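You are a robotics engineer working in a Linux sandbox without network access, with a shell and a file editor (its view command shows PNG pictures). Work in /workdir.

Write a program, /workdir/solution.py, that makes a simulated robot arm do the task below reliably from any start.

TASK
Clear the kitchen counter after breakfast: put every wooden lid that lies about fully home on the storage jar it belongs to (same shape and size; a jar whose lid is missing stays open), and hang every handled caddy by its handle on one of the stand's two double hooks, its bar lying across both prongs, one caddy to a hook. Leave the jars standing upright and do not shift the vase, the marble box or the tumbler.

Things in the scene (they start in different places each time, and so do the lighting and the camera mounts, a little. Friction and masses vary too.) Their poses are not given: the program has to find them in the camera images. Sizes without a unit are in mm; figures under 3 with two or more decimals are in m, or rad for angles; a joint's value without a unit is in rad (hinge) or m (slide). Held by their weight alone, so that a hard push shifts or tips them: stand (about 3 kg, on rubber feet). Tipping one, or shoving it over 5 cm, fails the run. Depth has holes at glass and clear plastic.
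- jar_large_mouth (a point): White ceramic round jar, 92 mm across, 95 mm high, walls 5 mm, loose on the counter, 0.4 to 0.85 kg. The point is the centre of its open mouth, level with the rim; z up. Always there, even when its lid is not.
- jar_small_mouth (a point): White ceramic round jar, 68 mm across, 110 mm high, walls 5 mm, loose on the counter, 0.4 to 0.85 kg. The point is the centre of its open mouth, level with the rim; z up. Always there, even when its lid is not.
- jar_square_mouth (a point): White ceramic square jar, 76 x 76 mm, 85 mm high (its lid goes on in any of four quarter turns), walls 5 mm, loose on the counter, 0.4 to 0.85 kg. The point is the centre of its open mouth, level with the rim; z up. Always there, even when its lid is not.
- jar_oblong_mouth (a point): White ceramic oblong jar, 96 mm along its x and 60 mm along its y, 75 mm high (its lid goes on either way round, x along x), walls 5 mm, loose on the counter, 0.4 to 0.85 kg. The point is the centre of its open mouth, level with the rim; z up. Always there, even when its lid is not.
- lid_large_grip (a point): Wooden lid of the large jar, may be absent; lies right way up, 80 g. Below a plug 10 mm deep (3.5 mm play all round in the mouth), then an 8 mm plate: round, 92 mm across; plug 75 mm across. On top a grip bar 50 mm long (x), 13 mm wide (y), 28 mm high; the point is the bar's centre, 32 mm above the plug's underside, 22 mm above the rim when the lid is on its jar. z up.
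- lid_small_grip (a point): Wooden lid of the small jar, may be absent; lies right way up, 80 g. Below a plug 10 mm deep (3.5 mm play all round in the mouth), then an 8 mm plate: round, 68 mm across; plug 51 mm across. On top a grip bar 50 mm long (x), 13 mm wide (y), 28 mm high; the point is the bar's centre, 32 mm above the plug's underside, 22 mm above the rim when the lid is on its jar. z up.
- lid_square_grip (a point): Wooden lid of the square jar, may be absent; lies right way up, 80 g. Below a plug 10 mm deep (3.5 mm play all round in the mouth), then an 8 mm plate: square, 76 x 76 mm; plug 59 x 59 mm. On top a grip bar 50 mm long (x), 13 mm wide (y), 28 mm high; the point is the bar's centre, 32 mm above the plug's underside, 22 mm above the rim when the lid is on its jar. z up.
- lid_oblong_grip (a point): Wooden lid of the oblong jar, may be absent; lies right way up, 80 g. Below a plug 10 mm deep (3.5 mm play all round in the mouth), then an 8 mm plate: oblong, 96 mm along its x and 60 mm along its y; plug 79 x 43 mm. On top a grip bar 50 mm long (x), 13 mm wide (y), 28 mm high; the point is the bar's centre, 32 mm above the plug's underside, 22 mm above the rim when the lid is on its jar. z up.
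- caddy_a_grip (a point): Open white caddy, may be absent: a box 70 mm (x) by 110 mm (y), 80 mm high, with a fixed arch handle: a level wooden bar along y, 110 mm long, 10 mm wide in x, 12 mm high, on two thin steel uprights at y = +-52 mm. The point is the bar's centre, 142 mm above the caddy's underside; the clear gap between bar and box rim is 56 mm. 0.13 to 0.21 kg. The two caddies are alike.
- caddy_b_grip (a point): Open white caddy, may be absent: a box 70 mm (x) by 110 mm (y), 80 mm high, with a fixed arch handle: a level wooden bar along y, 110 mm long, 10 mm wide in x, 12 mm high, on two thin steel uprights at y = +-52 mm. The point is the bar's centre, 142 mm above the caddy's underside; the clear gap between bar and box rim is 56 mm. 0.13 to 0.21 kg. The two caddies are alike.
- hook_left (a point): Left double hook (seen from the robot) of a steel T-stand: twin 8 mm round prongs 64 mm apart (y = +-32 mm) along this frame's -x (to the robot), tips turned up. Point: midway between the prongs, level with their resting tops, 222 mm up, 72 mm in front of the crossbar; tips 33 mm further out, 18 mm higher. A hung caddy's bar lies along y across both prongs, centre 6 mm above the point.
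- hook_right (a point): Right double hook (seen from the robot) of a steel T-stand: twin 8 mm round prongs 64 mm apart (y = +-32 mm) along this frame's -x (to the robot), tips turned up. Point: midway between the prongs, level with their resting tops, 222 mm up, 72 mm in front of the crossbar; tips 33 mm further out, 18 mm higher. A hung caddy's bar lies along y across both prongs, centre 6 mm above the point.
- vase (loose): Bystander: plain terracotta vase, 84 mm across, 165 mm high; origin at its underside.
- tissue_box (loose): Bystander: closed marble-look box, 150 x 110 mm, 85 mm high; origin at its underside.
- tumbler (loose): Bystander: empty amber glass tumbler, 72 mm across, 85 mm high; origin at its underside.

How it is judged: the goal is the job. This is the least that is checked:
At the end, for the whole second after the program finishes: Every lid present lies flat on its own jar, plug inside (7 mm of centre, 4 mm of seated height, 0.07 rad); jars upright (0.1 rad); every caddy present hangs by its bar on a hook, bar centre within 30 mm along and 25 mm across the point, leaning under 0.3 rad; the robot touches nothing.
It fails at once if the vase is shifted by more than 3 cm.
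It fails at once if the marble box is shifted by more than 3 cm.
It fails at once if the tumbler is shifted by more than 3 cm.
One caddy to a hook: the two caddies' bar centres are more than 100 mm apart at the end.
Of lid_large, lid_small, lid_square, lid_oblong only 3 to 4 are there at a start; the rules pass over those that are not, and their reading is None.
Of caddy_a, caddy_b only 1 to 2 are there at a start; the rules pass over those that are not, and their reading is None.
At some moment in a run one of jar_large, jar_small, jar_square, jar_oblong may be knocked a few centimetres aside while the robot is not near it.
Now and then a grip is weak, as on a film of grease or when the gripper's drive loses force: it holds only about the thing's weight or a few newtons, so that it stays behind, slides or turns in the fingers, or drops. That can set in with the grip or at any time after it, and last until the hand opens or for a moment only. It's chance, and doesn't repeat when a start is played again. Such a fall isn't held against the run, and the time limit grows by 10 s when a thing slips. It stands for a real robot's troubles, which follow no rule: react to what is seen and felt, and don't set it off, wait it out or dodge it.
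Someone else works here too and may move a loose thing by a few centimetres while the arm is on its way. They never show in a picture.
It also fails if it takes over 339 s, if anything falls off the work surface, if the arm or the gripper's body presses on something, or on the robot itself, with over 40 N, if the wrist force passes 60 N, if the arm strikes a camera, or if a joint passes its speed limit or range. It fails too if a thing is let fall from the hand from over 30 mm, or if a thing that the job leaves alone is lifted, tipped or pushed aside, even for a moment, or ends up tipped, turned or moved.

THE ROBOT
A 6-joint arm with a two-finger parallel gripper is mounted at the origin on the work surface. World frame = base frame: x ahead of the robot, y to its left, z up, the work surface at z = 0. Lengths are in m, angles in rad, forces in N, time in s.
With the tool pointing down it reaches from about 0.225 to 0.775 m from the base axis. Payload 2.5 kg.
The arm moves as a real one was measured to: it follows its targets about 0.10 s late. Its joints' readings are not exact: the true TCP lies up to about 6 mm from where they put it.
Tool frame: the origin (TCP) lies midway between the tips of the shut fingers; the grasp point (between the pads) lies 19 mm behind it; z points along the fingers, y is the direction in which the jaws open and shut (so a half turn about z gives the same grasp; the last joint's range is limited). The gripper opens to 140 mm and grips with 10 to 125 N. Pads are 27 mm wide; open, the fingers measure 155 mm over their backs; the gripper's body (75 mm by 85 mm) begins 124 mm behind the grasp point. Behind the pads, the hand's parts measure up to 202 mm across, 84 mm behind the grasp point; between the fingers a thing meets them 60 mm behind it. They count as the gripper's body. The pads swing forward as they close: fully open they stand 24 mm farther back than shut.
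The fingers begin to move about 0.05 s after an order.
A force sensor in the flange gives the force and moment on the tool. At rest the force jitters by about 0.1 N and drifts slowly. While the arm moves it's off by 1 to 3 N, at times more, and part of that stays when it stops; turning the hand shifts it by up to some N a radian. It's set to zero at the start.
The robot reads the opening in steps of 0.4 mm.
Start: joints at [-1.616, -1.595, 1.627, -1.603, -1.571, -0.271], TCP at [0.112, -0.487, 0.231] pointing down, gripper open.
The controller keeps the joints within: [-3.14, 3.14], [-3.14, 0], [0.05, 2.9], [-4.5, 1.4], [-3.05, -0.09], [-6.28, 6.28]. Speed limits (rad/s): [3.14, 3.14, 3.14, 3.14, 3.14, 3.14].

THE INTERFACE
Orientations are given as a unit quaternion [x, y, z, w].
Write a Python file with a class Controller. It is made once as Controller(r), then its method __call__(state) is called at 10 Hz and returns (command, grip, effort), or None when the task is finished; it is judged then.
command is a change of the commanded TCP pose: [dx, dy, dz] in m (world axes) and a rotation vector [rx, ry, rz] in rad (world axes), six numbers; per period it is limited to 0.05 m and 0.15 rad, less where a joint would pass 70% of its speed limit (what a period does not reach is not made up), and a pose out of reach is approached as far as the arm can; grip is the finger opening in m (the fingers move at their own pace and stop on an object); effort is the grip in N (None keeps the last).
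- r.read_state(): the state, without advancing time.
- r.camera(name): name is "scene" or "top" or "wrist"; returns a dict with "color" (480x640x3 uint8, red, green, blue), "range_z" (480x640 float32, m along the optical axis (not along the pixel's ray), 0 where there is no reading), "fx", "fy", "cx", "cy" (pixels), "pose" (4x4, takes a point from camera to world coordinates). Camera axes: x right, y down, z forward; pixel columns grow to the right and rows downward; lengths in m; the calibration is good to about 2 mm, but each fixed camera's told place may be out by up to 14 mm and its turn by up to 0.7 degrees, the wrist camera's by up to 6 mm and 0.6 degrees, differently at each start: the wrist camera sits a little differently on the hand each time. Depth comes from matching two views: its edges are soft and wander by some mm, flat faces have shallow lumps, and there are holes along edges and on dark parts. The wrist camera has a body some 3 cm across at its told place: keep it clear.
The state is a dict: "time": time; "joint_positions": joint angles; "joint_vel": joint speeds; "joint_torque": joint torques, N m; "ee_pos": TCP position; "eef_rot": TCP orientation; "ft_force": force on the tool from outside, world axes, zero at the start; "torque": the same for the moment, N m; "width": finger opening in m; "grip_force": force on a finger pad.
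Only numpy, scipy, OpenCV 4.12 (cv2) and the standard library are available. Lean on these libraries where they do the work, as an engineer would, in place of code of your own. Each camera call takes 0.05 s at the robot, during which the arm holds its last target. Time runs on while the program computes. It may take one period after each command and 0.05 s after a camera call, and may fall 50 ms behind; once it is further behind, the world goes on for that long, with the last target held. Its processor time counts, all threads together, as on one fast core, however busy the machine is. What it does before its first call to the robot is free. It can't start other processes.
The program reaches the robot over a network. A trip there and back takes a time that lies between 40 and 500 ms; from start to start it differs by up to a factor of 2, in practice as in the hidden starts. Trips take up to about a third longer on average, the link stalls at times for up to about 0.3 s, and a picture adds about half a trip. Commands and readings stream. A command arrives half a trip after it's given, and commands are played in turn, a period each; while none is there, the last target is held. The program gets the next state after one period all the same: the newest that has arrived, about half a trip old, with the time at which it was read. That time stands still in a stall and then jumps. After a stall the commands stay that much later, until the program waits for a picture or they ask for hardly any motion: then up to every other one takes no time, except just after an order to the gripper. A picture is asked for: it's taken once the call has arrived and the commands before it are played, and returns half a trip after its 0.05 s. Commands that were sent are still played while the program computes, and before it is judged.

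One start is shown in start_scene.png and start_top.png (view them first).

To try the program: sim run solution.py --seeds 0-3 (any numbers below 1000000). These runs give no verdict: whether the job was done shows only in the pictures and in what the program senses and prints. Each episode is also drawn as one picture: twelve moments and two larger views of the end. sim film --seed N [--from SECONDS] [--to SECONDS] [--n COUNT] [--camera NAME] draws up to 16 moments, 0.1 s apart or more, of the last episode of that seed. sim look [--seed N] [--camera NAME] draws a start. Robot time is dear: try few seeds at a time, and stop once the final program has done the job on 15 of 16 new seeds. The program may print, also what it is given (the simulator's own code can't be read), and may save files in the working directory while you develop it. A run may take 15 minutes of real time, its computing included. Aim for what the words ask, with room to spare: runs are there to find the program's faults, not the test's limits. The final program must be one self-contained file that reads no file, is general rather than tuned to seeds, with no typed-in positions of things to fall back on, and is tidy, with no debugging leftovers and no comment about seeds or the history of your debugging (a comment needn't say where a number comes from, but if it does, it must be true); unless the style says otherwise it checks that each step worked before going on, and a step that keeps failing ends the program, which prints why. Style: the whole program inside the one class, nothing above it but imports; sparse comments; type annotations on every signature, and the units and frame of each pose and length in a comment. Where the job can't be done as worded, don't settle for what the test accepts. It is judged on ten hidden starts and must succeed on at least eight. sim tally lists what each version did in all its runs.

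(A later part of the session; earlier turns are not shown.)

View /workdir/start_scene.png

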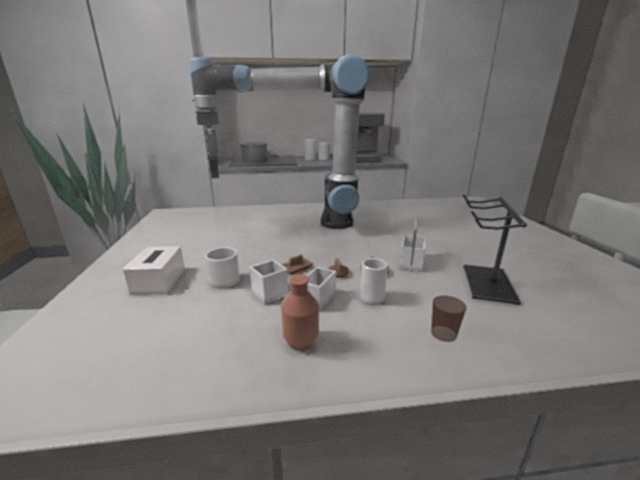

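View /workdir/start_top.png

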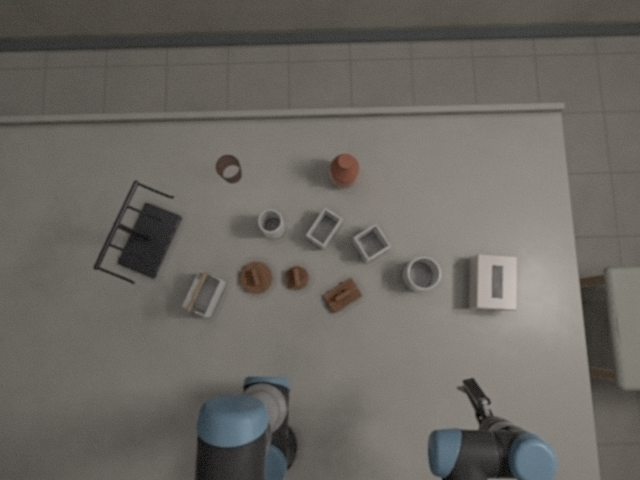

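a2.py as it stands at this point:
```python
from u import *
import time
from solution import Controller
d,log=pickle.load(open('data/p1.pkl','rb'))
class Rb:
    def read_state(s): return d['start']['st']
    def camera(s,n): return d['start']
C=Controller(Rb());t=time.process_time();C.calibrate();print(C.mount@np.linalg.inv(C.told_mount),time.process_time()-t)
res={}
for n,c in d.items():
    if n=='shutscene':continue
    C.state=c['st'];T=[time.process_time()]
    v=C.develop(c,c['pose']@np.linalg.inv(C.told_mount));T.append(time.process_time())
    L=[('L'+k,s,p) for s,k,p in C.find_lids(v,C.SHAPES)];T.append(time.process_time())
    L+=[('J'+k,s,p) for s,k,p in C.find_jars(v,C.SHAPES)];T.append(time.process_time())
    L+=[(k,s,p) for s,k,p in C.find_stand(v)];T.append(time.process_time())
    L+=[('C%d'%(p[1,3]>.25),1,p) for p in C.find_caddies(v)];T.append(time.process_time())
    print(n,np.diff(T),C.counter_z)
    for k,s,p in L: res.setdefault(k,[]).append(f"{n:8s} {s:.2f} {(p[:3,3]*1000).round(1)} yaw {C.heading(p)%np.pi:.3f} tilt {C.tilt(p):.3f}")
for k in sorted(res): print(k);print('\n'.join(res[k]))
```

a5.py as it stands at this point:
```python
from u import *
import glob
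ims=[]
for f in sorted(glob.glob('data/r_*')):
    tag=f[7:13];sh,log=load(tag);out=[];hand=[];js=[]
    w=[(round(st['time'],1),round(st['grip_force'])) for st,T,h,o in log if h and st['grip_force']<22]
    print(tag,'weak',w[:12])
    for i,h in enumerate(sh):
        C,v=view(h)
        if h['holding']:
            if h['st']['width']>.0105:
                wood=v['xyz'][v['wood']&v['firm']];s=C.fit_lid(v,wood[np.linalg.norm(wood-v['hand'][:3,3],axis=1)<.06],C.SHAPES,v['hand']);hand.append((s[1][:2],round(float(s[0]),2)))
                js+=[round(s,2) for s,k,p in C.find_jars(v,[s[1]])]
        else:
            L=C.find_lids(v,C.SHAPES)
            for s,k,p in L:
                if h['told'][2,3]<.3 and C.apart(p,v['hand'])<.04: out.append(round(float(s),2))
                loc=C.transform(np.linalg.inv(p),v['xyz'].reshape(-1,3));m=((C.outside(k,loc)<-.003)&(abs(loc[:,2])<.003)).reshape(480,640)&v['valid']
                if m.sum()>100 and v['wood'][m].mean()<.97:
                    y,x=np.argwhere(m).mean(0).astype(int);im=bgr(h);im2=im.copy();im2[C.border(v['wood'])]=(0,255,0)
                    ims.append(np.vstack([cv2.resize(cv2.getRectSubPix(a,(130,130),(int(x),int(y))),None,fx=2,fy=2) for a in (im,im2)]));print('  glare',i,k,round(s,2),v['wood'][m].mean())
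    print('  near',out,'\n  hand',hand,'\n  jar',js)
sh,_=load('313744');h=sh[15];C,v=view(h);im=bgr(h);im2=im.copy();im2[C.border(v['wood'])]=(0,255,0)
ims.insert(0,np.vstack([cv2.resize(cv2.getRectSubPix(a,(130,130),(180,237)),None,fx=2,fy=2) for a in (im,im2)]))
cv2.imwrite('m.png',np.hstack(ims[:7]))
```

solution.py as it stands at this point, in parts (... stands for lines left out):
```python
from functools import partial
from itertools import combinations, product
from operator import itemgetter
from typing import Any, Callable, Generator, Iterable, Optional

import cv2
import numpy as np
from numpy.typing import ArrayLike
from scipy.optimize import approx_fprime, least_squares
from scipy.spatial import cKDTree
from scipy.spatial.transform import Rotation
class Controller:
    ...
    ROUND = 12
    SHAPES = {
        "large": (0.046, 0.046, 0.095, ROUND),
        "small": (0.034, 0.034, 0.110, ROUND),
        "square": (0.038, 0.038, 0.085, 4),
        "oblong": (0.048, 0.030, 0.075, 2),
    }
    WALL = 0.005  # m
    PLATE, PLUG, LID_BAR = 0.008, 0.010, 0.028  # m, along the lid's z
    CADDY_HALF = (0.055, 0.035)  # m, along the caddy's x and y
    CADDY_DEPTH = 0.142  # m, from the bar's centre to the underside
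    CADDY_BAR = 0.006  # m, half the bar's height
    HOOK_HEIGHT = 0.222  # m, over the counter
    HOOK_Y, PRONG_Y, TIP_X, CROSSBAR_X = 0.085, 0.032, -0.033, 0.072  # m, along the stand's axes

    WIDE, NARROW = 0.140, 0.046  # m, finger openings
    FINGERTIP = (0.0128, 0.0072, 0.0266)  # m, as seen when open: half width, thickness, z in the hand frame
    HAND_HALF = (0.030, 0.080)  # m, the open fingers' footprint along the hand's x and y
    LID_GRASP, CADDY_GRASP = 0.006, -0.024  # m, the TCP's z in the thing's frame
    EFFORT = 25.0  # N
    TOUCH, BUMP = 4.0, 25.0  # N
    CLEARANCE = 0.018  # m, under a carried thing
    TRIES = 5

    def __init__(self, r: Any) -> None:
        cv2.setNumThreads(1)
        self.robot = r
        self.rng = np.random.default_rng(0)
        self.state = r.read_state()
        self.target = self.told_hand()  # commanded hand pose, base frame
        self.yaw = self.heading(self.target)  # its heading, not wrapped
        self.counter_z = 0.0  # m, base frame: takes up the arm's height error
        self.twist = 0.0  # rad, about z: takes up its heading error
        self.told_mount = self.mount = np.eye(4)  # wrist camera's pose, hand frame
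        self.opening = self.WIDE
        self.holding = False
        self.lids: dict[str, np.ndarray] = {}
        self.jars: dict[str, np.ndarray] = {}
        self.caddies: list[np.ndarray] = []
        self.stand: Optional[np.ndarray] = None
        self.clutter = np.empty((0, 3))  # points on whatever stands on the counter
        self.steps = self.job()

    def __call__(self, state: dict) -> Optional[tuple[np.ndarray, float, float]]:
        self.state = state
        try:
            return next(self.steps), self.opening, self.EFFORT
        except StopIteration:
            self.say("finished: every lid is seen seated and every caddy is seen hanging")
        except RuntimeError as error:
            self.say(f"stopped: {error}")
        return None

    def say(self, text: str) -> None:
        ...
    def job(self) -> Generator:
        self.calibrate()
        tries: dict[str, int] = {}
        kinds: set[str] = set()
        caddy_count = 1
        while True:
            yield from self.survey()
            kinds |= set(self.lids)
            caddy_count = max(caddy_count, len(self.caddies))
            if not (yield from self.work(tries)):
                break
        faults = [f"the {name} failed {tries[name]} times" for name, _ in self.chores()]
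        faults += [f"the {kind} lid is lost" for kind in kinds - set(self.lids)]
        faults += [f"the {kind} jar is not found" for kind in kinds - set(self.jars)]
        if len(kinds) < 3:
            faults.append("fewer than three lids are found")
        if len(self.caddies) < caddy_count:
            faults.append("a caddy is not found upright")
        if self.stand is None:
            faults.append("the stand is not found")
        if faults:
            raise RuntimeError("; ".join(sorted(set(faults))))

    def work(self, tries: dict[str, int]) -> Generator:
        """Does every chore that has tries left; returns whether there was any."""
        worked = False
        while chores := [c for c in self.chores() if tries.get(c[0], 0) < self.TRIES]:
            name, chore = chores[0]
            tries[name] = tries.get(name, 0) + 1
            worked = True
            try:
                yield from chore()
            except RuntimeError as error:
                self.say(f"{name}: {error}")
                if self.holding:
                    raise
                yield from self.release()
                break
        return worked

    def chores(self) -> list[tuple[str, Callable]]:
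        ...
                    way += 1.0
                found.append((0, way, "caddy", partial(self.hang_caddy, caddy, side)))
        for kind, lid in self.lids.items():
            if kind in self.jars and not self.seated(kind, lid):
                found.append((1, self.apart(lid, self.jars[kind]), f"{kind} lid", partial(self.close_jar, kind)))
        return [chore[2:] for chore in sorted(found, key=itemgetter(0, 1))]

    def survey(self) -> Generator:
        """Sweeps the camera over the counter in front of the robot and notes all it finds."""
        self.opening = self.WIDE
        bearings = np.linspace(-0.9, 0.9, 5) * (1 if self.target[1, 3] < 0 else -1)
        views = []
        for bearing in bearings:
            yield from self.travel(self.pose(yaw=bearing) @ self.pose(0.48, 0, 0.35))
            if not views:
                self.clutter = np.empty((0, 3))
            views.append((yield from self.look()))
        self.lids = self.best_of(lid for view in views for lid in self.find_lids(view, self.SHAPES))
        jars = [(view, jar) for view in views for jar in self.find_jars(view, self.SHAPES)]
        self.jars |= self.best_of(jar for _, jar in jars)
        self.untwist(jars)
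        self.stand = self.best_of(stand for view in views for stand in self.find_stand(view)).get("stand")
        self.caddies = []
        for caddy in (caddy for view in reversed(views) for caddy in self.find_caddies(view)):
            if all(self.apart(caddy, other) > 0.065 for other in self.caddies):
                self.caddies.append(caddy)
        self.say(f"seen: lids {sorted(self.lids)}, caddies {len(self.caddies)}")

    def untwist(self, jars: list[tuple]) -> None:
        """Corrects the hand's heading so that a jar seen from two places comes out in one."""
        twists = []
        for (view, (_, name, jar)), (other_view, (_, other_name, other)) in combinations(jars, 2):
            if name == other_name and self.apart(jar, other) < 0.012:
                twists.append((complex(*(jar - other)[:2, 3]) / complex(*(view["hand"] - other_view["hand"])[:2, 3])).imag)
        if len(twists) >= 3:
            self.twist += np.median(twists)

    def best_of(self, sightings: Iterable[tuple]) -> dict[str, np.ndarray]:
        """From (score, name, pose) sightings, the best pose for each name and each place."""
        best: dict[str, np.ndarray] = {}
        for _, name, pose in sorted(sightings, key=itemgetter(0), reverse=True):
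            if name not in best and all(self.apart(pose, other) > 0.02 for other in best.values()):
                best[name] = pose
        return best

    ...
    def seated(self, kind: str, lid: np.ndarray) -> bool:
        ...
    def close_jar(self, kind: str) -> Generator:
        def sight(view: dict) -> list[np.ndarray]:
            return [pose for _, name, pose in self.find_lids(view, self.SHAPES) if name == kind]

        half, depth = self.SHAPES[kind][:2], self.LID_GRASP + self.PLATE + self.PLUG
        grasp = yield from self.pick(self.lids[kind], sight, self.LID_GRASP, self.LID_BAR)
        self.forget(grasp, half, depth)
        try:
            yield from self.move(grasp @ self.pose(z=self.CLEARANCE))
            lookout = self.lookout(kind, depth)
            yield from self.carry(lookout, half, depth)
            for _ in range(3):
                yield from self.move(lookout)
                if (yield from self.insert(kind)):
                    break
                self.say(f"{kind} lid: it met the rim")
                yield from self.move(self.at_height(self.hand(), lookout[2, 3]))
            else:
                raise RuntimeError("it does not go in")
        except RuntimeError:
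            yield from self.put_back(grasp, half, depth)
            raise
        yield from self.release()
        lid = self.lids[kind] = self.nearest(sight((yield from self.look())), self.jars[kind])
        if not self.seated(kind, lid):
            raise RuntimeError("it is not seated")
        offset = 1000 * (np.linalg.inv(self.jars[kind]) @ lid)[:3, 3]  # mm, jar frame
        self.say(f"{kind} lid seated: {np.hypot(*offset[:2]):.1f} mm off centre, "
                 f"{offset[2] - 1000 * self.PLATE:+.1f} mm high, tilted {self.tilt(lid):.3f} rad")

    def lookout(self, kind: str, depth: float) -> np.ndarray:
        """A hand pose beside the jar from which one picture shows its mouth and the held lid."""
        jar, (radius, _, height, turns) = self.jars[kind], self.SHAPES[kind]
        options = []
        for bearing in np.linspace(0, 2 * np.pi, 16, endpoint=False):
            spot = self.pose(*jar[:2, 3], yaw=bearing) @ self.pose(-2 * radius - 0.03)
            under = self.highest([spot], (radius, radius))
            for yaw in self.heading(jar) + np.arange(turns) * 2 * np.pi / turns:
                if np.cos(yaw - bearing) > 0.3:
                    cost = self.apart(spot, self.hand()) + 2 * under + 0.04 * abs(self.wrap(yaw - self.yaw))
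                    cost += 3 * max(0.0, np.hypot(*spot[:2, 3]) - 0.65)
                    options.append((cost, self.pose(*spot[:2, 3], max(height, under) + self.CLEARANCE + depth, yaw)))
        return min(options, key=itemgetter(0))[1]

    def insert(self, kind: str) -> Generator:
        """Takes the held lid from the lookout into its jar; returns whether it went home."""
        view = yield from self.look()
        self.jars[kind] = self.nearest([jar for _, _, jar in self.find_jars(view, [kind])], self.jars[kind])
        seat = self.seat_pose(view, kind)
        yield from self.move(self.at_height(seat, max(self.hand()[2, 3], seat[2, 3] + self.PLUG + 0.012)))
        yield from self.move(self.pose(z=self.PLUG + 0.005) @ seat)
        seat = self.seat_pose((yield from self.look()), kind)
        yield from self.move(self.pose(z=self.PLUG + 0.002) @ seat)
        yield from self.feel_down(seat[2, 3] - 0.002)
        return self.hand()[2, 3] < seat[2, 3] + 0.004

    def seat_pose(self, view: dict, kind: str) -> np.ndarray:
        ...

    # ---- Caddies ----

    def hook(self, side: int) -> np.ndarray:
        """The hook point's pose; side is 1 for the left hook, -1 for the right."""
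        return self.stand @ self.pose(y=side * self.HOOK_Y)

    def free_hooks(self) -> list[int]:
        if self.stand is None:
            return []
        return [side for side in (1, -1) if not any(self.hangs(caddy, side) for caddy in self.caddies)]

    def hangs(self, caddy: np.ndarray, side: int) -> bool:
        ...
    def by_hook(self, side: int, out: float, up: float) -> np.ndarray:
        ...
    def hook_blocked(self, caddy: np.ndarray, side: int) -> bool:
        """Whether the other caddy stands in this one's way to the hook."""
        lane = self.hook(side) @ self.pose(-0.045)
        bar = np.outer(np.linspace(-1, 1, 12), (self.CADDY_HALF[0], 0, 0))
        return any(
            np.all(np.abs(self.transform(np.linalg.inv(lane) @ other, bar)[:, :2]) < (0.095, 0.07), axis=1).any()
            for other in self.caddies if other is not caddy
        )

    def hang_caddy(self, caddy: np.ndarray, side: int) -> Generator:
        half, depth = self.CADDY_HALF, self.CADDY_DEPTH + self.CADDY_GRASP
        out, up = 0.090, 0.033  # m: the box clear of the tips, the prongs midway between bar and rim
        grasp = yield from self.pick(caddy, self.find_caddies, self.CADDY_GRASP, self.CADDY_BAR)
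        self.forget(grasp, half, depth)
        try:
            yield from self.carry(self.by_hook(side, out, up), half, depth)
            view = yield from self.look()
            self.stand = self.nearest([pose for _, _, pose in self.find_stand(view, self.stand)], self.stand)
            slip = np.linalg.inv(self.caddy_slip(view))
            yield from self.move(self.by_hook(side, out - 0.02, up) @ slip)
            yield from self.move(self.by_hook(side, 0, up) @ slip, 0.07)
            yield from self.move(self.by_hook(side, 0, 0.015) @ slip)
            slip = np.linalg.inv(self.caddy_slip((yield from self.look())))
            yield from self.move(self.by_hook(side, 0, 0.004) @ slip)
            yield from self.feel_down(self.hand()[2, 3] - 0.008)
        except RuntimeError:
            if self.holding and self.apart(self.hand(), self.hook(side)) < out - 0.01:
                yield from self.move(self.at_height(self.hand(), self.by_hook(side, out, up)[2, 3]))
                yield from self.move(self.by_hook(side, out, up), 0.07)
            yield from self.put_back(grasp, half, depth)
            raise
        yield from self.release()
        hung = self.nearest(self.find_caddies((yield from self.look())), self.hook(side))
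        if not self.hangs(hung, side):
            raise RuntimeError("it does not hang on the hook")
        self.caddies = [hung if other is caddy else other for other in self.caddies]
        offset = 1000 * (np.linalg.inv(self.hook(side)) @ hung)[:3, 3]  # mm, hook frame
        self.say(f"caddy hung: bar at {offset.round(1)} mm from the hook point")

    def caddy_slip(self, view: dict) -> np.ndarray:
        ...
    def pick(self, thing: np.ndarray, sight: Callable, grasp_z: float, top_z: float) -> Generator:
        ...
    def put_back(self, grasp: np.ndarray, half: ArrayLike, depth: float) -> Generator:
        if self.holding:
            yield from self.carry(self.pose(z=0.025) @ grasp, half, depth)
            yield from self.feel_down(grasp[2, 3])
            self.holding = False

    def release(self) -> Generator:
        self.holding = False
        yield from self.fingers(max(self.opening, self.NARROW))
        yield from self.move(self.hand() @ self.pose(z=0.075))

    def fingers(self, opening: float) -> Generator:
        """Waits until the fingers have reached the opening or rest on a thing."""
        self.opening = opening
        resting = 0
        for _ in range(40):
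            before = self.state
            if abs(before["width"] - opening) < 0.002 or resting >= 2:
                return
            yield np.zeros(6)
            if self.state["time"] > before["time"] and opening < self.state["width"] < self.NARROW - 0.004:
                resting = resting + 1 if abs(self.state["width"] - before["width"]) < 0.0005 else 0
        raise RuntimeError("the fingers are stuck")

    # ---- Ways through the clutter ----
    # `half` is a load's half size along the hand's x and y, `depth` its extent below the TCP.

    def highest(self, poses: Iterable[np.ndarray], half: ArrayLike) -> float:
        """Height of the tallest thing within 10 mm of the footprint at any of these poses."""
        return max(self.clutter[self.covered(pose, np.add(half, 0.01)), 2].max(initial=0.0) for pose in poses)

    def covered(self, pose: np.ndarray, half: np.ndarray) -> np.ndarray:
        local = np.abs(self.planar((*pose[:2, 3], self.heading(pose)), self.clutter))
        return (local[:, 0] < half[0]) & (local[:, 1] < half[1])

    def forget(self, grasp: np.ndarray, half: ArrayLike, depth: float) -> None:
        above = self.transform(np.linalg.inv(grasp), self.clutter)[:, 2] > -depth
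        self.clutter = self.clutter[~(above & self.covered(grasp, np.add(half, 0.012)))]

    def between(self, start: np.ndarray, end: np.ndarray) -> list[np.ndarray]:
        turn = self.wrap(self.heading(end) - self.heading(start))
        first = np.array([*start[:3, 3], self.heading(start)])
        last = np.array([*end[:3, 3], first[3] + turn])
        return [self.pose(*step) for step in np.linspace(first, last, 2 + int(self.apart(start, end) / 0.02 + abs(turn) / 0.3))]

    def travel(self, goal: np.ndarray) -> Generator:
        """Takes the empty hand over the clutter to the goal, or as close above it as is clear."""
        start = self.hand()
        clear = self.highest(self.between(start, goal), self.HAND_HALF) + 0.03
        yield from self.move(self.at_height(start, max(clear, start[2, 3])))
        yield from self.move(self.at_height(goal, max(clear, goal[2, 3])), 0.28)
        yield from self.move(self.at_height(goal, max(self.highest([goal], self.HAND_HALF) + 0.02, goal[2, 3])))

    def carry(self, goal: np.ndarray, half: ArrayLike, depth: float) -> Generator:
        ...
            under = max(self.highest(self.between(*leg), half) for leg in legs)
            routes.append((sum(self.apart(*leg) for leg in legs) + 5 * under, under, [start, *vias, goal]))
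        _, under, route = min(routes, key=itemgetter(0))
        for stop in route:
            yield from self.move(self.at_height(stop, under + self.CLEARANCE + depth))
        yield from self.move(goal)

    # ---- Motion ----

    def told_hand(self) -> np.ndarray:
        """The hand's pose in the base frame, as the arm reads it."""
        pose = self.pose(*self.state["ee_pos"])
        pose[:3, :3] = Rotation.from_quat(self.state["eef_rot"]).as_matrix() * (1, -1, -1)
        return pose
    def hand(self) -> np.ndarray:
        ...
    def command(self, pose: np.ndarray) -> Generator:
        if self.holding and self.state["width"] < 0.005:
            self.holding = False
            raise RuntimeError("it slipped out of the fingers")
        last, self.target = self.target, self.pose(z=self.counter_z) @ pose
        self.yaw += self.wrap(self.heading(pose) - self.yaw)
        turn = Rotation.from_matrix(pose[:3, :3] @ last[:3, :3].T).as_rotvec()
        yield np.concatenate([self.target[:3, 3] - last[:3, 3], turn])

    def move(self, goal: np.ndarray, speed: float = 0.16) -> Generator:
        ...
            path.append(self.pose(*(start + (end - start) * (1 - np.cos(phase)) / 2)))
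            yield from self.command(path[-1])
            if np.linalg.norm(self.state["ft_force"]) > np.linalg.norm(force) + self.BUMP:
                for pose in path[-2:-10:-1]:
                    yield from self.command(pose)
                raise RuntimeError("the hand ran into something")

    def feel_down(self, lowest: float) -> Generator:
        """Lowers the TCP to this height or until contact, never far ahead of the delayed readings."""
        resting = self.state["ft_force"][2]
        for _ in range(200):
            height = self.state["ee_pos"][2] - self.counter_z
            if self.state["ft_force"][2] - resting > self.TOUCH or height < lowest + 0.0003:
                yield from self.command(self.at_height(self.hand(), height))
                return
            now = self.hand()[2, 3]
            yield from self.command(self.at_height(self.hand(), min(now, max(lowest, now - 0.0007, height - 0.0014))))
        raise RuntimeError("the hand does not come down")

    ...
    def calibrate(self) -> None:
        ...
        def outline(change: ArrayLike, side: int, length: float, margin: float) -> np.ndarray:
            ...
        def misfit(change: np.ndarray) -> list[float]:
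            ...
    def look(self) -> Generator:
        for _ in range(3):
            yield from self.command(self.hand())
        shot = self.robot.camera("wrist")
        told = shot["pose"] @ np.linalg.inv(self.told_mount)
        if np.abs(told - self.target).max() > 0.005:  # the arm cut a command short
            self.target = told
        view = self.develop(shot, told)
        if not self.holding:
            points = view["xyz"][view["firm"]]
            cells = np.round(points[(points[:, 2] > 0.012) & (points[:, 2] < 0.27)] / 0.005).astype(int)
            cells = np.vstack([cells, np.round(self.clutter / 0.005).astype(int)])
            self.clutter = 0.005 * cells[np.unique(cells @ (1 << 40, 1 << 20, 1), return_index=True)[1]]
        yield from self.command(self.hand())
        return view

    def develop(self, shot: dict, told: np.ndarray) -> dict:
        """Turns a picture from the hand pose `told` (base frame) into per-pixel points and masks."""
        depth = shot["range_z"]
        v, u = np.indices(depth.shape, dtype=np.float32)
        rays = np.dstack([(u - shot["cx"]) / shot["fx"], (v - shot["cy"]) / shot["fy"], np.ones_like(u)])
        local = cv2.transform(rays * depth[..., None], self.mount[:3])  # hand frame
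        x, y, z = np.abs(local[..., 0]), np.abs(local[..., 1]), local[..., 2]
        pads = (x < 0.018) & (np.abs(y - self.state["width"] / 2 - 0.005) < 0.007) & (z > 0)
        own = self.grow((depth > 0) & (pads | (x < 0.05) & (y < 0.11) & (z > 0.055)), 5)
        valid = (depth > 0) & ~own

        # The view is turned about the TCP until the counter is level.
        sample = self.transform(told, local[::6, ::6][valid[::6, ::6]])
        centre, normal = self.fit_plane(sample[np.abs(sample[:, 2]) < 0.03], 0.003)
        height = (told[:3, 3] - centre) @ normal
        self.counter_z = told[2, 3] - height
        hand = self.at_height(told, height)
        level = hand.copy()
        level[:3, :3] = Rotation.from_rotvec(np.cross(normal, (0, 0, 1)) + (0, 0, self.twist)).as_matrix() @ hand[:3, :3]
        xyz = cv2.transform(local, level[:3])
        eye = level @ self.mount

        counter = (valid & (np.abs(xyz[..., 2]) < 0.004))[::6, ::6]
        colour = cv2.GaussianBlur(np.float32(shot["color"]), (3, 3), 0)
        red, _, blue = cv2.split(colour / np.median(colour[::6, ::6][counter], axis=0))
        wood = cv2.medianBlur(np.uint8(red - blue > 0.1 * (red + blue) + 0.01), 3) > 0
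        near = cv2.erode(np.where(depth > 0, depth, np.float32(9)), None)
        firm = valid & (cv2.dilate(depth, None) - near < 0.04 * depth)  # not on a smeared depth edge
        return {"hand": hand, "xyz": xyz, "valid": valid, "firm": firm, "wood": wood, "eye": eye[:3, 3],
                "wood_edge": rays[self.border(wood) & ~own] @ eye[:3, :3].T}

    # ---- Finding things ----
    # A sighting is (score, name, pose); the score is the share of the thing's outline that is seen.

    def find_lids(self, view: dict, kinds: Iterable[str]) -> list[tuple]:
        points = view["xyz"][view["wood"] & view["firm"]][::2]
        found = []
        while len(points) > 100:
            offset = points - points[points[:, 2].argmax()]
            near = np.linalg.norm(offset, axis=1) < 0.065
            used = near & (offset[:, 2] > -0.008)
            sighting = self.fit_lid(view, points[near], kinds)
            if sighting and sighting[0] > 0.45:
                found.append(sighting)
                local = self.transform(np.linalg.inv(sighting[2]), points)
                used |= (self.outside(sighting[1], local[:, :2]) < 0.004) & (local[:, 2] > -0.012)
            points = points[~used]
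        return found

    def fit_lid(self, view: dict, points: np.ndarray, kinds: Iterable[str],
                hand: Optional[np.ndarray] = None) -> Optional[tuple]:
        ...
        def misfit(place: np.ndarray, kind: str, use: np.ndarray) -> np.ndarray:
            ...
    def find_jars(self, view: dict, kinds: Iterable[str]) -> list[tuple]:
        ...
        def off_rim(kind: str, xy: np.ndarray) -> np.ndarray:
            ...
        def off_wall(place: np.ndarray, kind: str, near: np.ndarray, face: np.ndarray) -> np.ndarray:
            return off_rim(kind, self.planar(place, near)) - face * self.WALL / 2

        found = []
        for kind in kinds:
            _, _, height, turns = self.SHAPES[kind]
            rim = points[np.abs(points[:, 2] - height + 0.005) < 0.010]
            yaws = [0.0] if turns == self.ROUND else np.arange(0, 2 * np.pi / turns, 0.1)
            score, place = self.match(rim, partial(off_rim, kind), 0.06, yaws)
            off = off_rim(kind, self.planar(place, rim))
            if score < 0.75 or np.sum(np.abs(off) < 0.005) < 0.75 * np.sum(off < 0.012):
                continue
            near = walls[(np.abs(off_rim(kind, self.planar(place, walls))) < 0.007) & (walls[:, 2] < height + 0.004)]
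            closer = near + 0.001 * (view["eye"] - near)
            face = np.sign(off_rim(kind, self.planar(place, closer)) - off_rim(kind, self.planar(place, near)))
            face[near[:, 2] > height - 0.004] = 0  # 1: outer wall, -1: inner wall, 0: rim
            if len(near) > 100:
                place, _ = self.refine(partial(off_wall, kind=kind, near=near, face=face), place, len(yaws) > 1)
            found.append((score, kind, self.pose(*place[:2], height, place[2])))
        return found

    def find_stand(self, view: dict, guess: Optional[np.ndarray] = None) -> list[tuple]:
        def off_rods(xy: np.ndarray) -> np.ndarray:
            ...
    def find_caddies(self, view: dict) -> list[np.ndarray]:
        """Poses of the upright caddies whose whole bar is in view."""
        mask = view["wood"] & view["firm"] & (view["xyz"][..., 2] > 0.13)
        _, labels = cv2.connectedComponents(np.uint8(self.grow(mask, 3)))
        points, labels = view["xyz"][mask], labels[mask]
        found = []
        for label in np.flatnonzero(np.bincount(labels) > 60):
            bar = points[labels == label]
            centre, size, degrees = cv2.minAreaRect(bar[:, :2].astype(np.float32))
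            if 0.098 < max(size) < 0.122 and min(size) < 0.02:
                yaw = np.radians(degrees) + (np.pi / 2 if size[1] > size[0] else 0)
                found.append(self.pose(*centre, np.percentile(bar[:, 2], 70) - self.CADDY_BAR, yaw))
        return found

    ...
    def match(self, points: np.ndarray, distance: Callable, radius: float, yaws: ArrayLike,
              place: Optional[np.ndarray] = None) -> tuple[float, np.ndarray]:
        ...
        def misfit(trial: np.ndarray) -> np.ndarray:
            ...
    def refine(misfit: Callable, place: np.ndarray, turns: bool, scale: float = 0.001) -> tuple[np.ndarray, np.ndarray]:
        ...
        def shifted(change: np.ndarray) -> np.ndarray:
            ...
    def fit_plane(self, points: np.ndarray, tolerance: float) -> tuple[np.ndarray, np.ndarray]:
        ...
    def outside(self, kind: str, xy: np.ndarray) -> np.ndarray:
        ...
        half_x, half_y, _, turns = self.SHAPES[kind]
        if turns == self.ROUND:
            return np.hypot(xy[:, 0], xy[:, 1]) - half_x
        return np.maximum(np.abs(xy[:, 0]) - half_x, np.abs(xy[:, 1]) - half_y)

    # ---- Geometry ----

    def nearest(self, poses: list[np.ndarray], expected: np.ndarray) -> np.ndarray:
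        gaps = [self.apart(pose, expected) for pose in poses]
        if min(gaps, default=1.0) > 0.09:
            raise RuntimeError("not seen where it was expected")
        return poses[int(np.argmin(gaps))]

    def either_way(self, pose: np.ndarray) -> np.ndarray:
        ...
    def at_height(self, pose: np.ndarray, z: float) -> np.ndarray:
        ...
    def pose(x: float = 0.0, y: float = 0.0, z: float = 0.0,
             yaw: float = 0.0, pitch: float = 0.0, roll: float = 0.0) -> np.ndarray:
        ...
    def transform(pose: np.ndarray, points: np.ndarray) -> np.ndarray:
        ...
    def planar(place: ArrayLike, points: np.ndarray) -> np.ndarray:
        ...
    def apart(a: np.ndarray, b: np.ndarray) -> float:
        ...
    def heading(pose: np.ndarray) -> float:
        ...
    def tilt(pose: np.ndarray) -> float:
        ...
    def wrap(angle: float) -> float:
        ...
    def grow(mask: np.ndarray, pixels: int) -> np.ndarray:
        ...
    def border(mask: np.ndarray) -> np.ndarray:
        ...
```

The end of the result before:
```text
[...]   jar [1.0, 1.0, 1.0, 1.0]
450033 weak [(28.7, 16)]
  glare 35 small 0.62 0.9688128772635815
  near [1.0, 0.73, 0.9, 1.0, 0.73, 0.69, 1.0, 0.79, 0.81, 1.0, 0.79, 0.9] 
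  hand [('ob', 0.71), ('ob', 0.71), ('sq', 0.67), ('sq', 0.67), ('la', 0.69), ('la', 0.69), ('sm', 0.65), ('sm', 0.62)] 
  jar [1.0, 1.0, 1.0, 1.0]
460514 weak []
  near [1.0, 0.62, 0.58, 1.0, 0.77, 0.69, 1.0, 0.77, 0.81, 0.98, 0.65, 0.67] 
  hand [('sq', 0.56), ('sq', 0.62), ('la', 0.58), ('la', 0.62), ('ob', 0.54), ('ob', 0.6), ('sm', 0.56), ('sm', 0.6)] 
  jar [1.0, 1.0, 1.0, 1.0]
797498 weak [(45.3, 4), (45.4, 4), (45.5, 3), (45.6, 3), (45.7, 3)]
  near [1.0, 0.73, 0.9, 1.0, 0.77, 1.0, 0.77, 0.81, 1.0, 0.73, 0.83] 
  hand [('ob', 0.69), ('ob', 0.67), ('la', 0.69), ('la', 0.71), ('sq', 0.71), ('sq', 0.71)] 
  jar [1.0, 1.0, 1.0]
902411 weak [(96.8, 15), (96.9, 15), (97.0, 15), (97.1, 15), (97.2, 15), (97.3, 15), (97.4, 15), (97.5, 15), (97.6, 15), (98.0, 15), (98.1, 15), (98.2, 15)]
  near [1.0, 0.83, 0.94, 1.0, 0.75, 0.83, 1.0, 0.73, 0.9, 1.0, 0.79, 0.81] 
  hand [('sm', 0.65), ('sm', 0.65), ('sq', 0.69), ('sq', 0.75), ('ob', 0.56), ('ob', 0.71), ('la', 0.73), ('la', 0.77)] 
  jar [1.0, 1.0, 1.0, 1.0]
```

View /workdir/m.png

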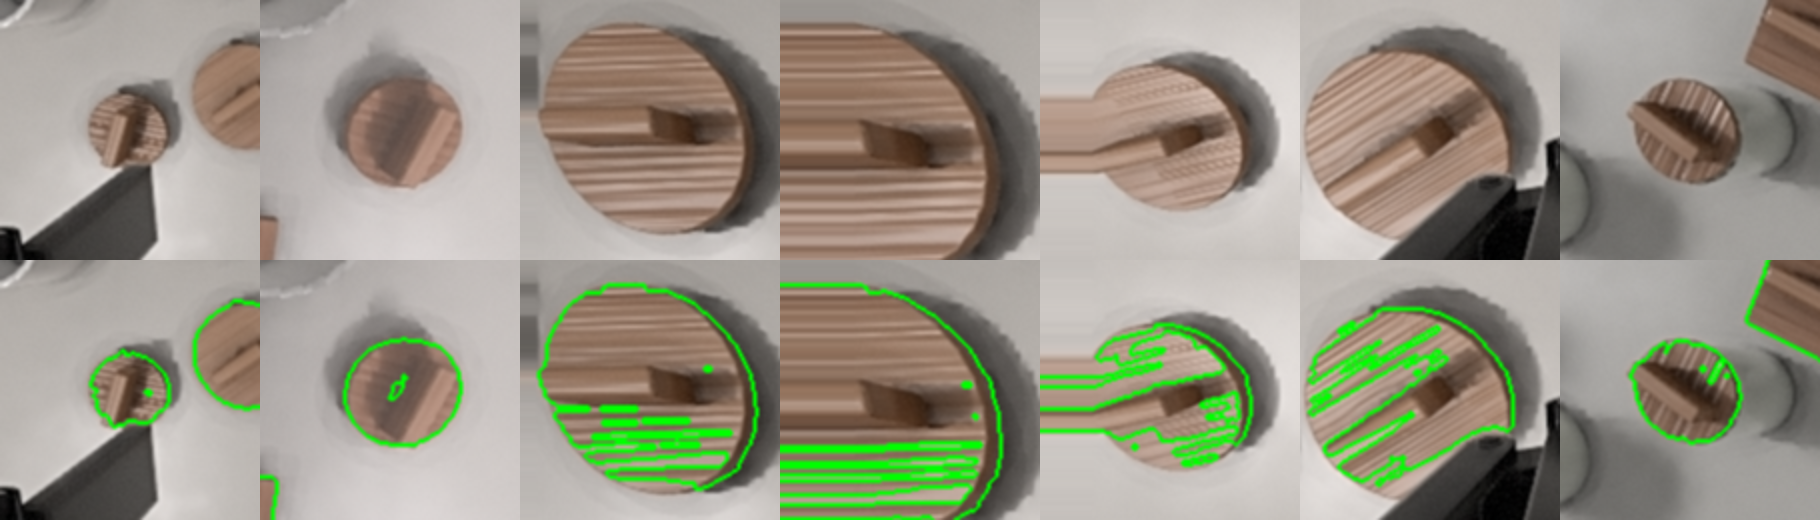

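```bash
cd /workdir; python3 - <<'E'
s=open('solution.py').read()
def rep(a,b,n=1):
    global s
    assert s.count(a)==n,(a,s.count(a))
    s=s.replace(a,b)
def section(a,b,new):
    global s
    i=s.index(a);j=s.index(b,i);s=s[:i]+new+s[j:]
rep("""        wood = cv2.medianBlur(np.uint8(red - blue > 0.1 * (red + blue) + 0.01), 3) > 0
""","""        warm = red - blue > np.minimum(0.1 * (red + blue) + 0.01, 0.11)  # capped, as glare pales the wood
        wood = cv2.morphologyEx(cv2.medianBlur(np.uint8(warm), 3), cv2.MORPH_CLOSE, None, iterations=2) > 0
""")
rep("CLEARANCE = 0.018  # m, under a carried thing","CLEARANCE = 0.032  # m under a carried thing: more than it can slide in the fingers")
rep("TRIES = 5","TRIES = 6")
rep("""        self.holding = False
        self.lids""","""        self.holding = False
        self.wary = False  # whether a weak grip is reason to set the load down
        self.weak_readings = 0
        self.lids""")
rep("""        self.state = state
        try:""","""        self.state = state
        self.weak_readings = self.weak_readings + 1 if state["grip_force"] < 0.7 * self.EFFORT else 0
        try:""")
rep("""            yield from self.survey()
""","""            yield from self.survey(kinds)
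""")
section("    def survey(","    def untwist",'''    def survey(self, known_lids: set[str]) -> Generator:
        """Sweeps the camera over the counter in front of the robot and notes all it finds."""
        views = []
        for bearing in np.linspace(-0.9, 0.9, 5) * (1 if self.target[1, 3] < 0 else -1):
            yield from self.travel(self.pose(yaw=bearing) @ self.pose(0.49, 0, 0.35))
            if not views:
                self.clutter = np.empty((0, 3))
            views.append((yield from self.look()))
        lids = [lid for view in views for lid in self.find_lids(view)]
        self.lids = self.best_of(lid for lid in lids if lid[0] > 0.55 or lid[1] in known_lids)
        jars = [(view, jar) for view in views for jar in self.find_jars(view, self.SHAPES)]
        self.jars |= self.best_of(jar for _, jar in jars)
        self.untwist(jars)
        if self.stand is None:
            self.stand = self.best_of(stand for view in views for stand in self.find_stand(view)).get("stand")
        if self.stand is not None:
            yield from self.travel(self.stand @ self.pose(-0.04, 0, 0.12))
            views.append((yield from self.look()))
            self.track_stand(views[-1])
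        self.caddies = []
        for caddy in (caddy for view in reversed(views) for caddy in self.find_caddies(view)):
            if all(self.apart(caddy, other) > 0.05 for other in self.caddies):
                self.caddies.append(caddy)
        self.say(f"seen: lids {sorted(self.lids)}, caddies {len(self.caddies)}")

''')
rep("self.apart(pose, other) > 0.02 for","self.apart(pose, other) > 0.03 for")
rep("self.find_lids(view, self.SHAPES) if name","self.find_lids(view) if name")
rep("def find_lids(self, view: dict, kinds: Iterable[str])","def find_lids(self, view: dict)")
rep("points[near], kinds)","points[near], self.SHAPES)")
rep("sighting[0] > 0.45","sighting[0] > 0.33")
rep("""            yield from self.move(grasp @ self.pose(z=self.CLEARANCE))
""","""            yield from self.move(self.pose(z=self.CLEARANCE) @ grasp)
""")
rep("self.put_back(","self.set_down(",2)
rep("self.hand()) + 2 * under","self.hand()) + 4 * under")
rep("max(height, under) + self.CLEARANCE + depth, yaw","max(height, under) + 0.024 + depth, yaw")
rep("""        yield from self.move(self.at_height(seat, max(self.hand()[2, 3], seat[2, 3] + self.PLUG + 0.012)))
        yield from self.move(self.pose(z=self.PLUG + 0.005) @ seat)
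""","""        self.wary = False  # from here on the jar is the nearest place to set it down
        yield from self.move(self.at_height(seat, max(self.hand()[2, 3], seat[2, 3] + self.PLUG + 0.012)))
        yield from self.move(self.pose(z=self.PLUG + 0.008) @ seat)
""")
rep("""        lane = self.hook(side) @ self.pose(-0.045)""","""        lane = self.hook(side) @ self.pose(-0.055)""")
rep("< (0.095, 0.07)","< (0.11, 0.075)")
section("        out, up = 0.090","        yield from self.release()\n        hung",'''        out, up = 0.110, 0.033  # m: box and hand clear of the tips; the prongs midway between bar and rim
        grasp = yield from self.pick(caddy, self.find_caddies, self.CADDY_GRASP, self.CADDY_BAR)
        self.forget(grasp, half, depth)
        front = None
        try:
            yield from self.carry(self.by_hook(side, out, up), half, depth)
            front = self.hand()
            view = yield from self.look()
            self.track_stand(view)
            slip = np.linalg.inv(self.caddy_slip(view))
            front = self.by_hook(side, out, up) @ slip
            yield from self.move(self.by_hook(side, 0.06, up) @ slip)
            self.wary = False  # from here on the hook is the nearest place to set it down
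            yield from self.move(self.by_hook(side, 0, up) @ slip, 0.08)
            slip = np.linalg.inv(self.caddy_slip((yield from self.look())))
            yield from self.move(self.by_hook(side, 0, 0.004) @ slip)
            yield from self.feel_down(self.hand()[2, 3] - 0.008)
        except RuntimeError:
            self.wary = False
            if self.holding and front is not None:
                yield from self.move(self.at_height(self.hand(), front[2, 3]))
                yield from self.move(front)
            yield from self.set_down(grasp, half, depth)
            raise
''')
rep('''    def free_hooks(''','''    def track_stand(self, view: dict) -> None:
        self.stand = self.nearest([pose for _, _, pose in self.find_stand(view, self.stand)], self.stand, "stand")

    def free_hooks(''')
section("        self.opening = self.WIDE\n        above","    def fingers(",'''        # The first look faces outward, so that it also shows what has moved on the way ahead.
        x, y, z = thing[:3, 3]
        yield from self.travel(self.pose(x, y, max(z + top_z + 0.08, 0.17), np.arctan2(y, x)))
        for attempt in range(5):
            view = yield from self.look()
            seen = self.nearest(sight(view), thing, "thing")
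            moved = self.apart(seen, thing)
            thing = seen if self.tilt(seen) > 0.06 else self.pose(*seen[:3, 3], self.heading(seen))
            grasp = self.either_way(thing @ self.pose(z=grasp_z))
            if self.tilt(grasp) > 0.8 or self.in_hand(self.transform(np.linalg.inv(grasp), view["xyz"][view["firm"]])).sum() > 25:
                raise RuntimeError("there is no room for the hand where it lies")
            if attempt and moved < 0.004:
                break
            hover = grasp @ self.pose(z=top_z - grasp_z + 0.03)
            if not attempt:
                yield from self.travel(self.at_height(hover, self.hand()[2, 3]), self.NARROW)
                yield from self.fingers(self.NARROW)
            yield from self.move(hover)
        else:
            raise RuntimeError("it keeps moving")
        yield from self.move(grasp, 0.07)
        yield from self.fingers(0.0)
        if not 0.007 < self.state["width"] < 0.018:
            raise RuntimeError(f"the fingers shut to {1000 * self.state['width']:.0f} mm, not on its bar")
        self.holding = self.wary = True
        return grasp

    def set_down(self, grasp: np.ndarray, half: ArrayLike, depth: float) -> Generator:
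        """Lowers a load to the counter below it or, if that is taken, to where it was gripped."""
        self.wary = False
        if not self.holding:
            return
        spot = self.at_height(self.hand(), depth)
        if self.apart(spot, grasp) < 0.003:
            spot = grasp
        elif self.highest([spot], half) > 0:
            spot = grasp
            yield from self.carry(self.pose(z=self.CLEARANCE) @ spot, half, depth)
        yield from self.move(self.at_height(spot, min(self.hand()[2, 3], spot[2, 3] + self.CLEARANCE)))
        yield from self.settle()
        yield from self.feel_down(spot[2, 3])
        self.holding = False

    def release(self) -> Generator:
        self.holding = False
        yield from self.fingers(max(self.opening, self.NARROW))
        yield from self.move(self.hand() @ self.pose(z=0.075))

''')
rep("sight((yield from self.look())), self.jars[kind])","sight((yield from self.look())), self.jars[kind], \"lid\")")
rep("[kind])], self.jars[kind])","[kind])], self.jars[kind], \"jar\")")
rep("(yield from self.look())), self.hook(side))","(yield from self.look())), self.hook(side), \"caddy\")")
rep("expected: np.ndarray)","expected: np.ndarray, name: str)")
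rep('"not seen where it was expected"','f"the {name} is not seen where it was expected"')
section("    def highest(","    def covered",'''    def highest(self, poses: Iterable[np.ndarray], half: ArrayLike, below: float = 1.0) -> float:
        """Height of the highest point under `below` within 12 mm of the footprint at any of these poses."""
        heights = self.clutter[:, 2] * (self.clutter[:, 2] < below)
        return max(heights[self.covered(pose, np.add(half, 0.012))].max(initial=0.0) for pose in poses)

    @staticmethod
    def in_hand(points: np.ndarray) -> np.ndarray:
        """Which points (hand frame) lie in the pads, links or body of the narrowly opened hand."""
        x, y, z = np.abs(points[:, 0]), np.abs(points[:, 1]), points[:, 2]
        pads = (z > 0) & (x < 0.015) & (y > 0.02) & (y < 0.032)
        return pads | (z > 0.072) & (x < 0.021) & (y < 0.06) | (z > 0.14) & (x < 0.04) & (y < 0.065)

    def blocked(self, pose: np.ndarray, half: ArrayLike, depth: float) -> bool:
        local = self.transform(np.linalg.inv(pose), self.clutter)
        in_load = self.covered(pose, np.add(half, 0.005)) & (local[:, 2] > -depth) & (local[:, 2] < 0.04)
        return bool(np.any(in_load | self.in_hand(local)))

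''')
rep("np.add(half, 0.012)))]","np.add(half, 0.014)))]")
rep("""int(self.apart(start, end) / 0.02 +""","""int(np.linalg.norm((last - first)[:3]) / 0.02 +""")
section("    def travel(","    # ---- Motion",'''    def travel(self, goal: np.ndarray, opening: float = WIDE) -> Generator:
        """Takes the empty hand over the clutter to the goal, or as close above it as is clear."""
        start = self.hand()
        clear = self.highest(self.between(start, goal), self.HAND_HALF) + 0.025
        yield from self.move(self.at_height(start, max(clear, start[2, 3])))
        self.opening = opening
        yield from self.move(self.at_height(goal, max(clear, goal[2, 3])), 0.28)
        yield from self.move(self.at_height(goal, max(self.highest([goal], self.HAND_HALF) + 0.025, goal[2, 3])))

    def carry(self, goal: np.ndarray, half: ArrayLike, depth: float) -> Generator:
        """Takes a load to the goal, low over the counter where a short detour allows it."""
        start = self.hand()
        routes = []
        for pulls in product((0.0, 0.05, 0.1, 0.16), repeat=2):  # m towards the robot, at either end
            vias = [self.pose(*(-pull * end[:2, 3] / np.hypot(*end[:2, 3]))) @ end
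                    for pull, end in zip(pulls, (start, goal))]
            if any(pull and np.hypot(*via[:2, 3]) < 0.3 for pull, via in zip(pulls, vias)):
                continue
            stops = [start, *vias, goal]
            under = max(self.highest(self.between(*leg), half, below=0.18) for leg in pairwise(stops))
            height = max(under + self.CLEARANCE + depth, min(start[2, 3], goal[2, 3]))
            route = [start, *(self.at_height(stop, height) for stop in stops), goal]
            routes.append((sum(self.apart(*leg) for leg in pairwise(stops)) + 5 * height, route))
        options = []
        for _, route in sorted(routes, key=itemgetter(0)):
            hits = sum(self.blocked(pose, half, depth) for leg in pairwise(route) for pose in self.between(*leg))
            options.append((hits, route))
            if not hits:
                break
        for stop in min(options, key=itemgetter(0))[1]:
            yield from self.move(stop)

''')
rep("combinations, product","combinations, pairwise, product")
rep("""            raise RuntimeError("it slipped out of the fingers")
""","""            raise RuntimeError("it slipped out of the fingers")
        if self.wary and self.weak_readings > 1:
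            raise RuntimeError("the grip has gone weak")
""")
rep("""    def feel_down(""","""    def settle(self) -> Generator:
        for _ in range(3):
            yield from self.command(self.hand())

    def feel_down(""")
rep("""        for _ in range(3):
            yield from self.command(self.hand())
        shot""","""        yield from self.settle()
        shot""")
section("            centre, size, degrees","        return found\n\n    # ---- Fitting",'''            along = np.linalg.eigh(np.cov(bar[:, :2].T))[1][:, 1]
            yaw = np.arctan2(along[1], along[0])
            low, high = np.percentile(self.planar((0, 0, yaw), bar), (2, 98), axis=0)
            if 0.092 < high[0] - low[0] < 0.12 and high[1] - low[1] < 0.02:
                height = np.percentile(bar[:, 2], 70) - self.CADDY_BAR
                found.append(self.pose(yaw=yaw) @ self.pose(*(low + high) / 2, height))
''')
open('solution.py','w').write(s)
s=open('dbg_tail.py').read()
s=s.replace("    def feel_down","""    def lookout(s,k,d):
        p=super().lookout(k,d); print('      under lookout',s.highest([p],s.SHAPES[k][:2])); return p
    def carry(s,g,h,d):
        z=[];b=0
        for c in super().carry(g,h,d):
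            if np.hypot(*c[:2])>1e-3: z.append(s.hand()[2,3]-d)
            b+=s.blocked(s.hand(),h,d)
            yield c
        print('      carried at',round(max(z,default=0),3),len(z),'blocked',b)
    def feel_down""")
open('dbg_tail.py','w').write(s)
E
sed -i 's/find_lids(v,C.SHAPES)/find_lids(v)/' a5.py a2.py
sed -i "s/^        if h\['holding'\]:/        fp=(v['wood']\&v['firm']\&(abs(v['xyz'][...,2])<.003)).sum()\n        if fp>500: print('  FP',i,fp)\n&/" a5.py
OMP_NUM_THREADS=1 python3 a5.py
```

View /workdir/m.png

```text
099407 weak [(42.5, 18), (42.6, 7), (42.7, 6), (42.8, 6), (42.9, 5), (43.0, 6), (43.1, 6), (43.2, 6), (43.3, 6), (43.4, 6), (43.5, 6), (43.6, 6)]
  near [1.0, 0.75, 0.79, 1.0, 0.85, 1.0, 0.81, 0.9, 1.0, 0.83, 0.92, 1.0, 0.81, 0.81] 
  hand [('sq', 0.67), ('sq', 0.67), ('ob', 0.69), ('ob', 0.69), ('sm', 0.67), ('sm', 0.67), ('la', 0.71), ('la', 0.69)] 
  jar [1.0, 1.0, 1.0, 1.0]
203628 weak [(30.8, 3), (31.0, 2), (31.1, 2), (31.2, 2), (31.3, 2), (31.4, 2), (31.5, 2), (31.6, 2), (31.7, 2), (31.8, 2), (31.9, 2), (32.0, 2)]
  near [1.0, 0.73, 1.0, 0.73, 0.88, 1.0, 0.73, 1.0, 0.75, 0.81, 1.0, 0.77, 0.81] 
  hand [('ob', 0.69), ('ob', 0.71), ('sq', 0.71), ('sq', 0.67), ('la', 0.71), ('la', 0.73)] 
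  jar [1.0, 1.0, 1.0]
313744 weak [(29.2, 10), (29.3, 4), (29.4, 4), (29.5, 3), (29.6, 2)]
  near [1.0, 0.75, 0.81, 1.0, 0.69, 0.88, 1.0, 0.77, 0.79, 1.0, 0.79, 0.9] 
  hand [('sq', 0.71), ('sq', 0.71), ('ob', 0.62), ('ob', 0.62), ('la', 0.69), ('la', 0.71), ('sm', 0.65), ('sm', 0.62)] 
  jar [1.0, 1.0, 1.0, 1.0]
450033 weak [(28.7, 16)]
  near [1.0, 0.73, 0.9, 1.0, 0.73, 0.79, 1.0, 0.81, 0.81, 1.0, 0.81, 0.92] 
  hand [('ob', 0.71), ('ob', 0.69), ('sq', 0.67), ('sq', 0.67), ('la', 0.71), ('la', 0.71), ('sm', 0.67), ('sm', 0.67)] 
  jar [1.0, 1.0, 1.0, 1.0]
460514 weak []
  near [1.0, 0.73, 0.81, 1.0, 0.77, 0.81, 1.0, 0.71, 0.88, 1.0, 0.81, 0.92] 
  hand [('sq', 0.62), ('sq', 0.69), ('la', 0.65), ('la', 0.71), ('ob', 0.67), ('ob', 0.67), ('sm', 0.62), ('sm', 0.62)] 
  jar [1.0, 1.0, 1.0, 1.0]
797498 weak [(45.3, 4), (45.4, 4), (45.5, 3), (45.6, 3), (45.7, 3)]
  near [1.0, 0.71, 0.88, 1.0, 0.77, 1.0, 0.77, 0.81, 1.0, 0.73, 0.81] 
  hand [('ob', 0.71), ('ob', 0.71), ('la', 0.71), ('la', 0.75), ('sq', 0.73), ('sq', 0.71)] 
  jar [1.0, 1.0, 1.0]
902411 weak [(96.8, 15), (96.9, 15), (97.0, 15), (97.1, 15), (97.2, 15), (97.3, 15), (97.4, 15), (97.5, 15), (97.6, 15), (98.0, 15), (98.1, 15), (98.2, 15)]
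  near [1.0, 0.79, 0.94, 1.0, 0.75, 0.83, 1.0, 0.73, 0.9, 1.0, 0.79, 0.83] 
  hand [('sm', 0.62), ('sm', 0.67), ('sq', 0.71), ('sq', 0.73), ('ob', 0.56), ('ob', 0.73), ('la', 0.73), ('la', 0.75)] 
  jar [1.0, 1.0, 1.0, 1.0]
```

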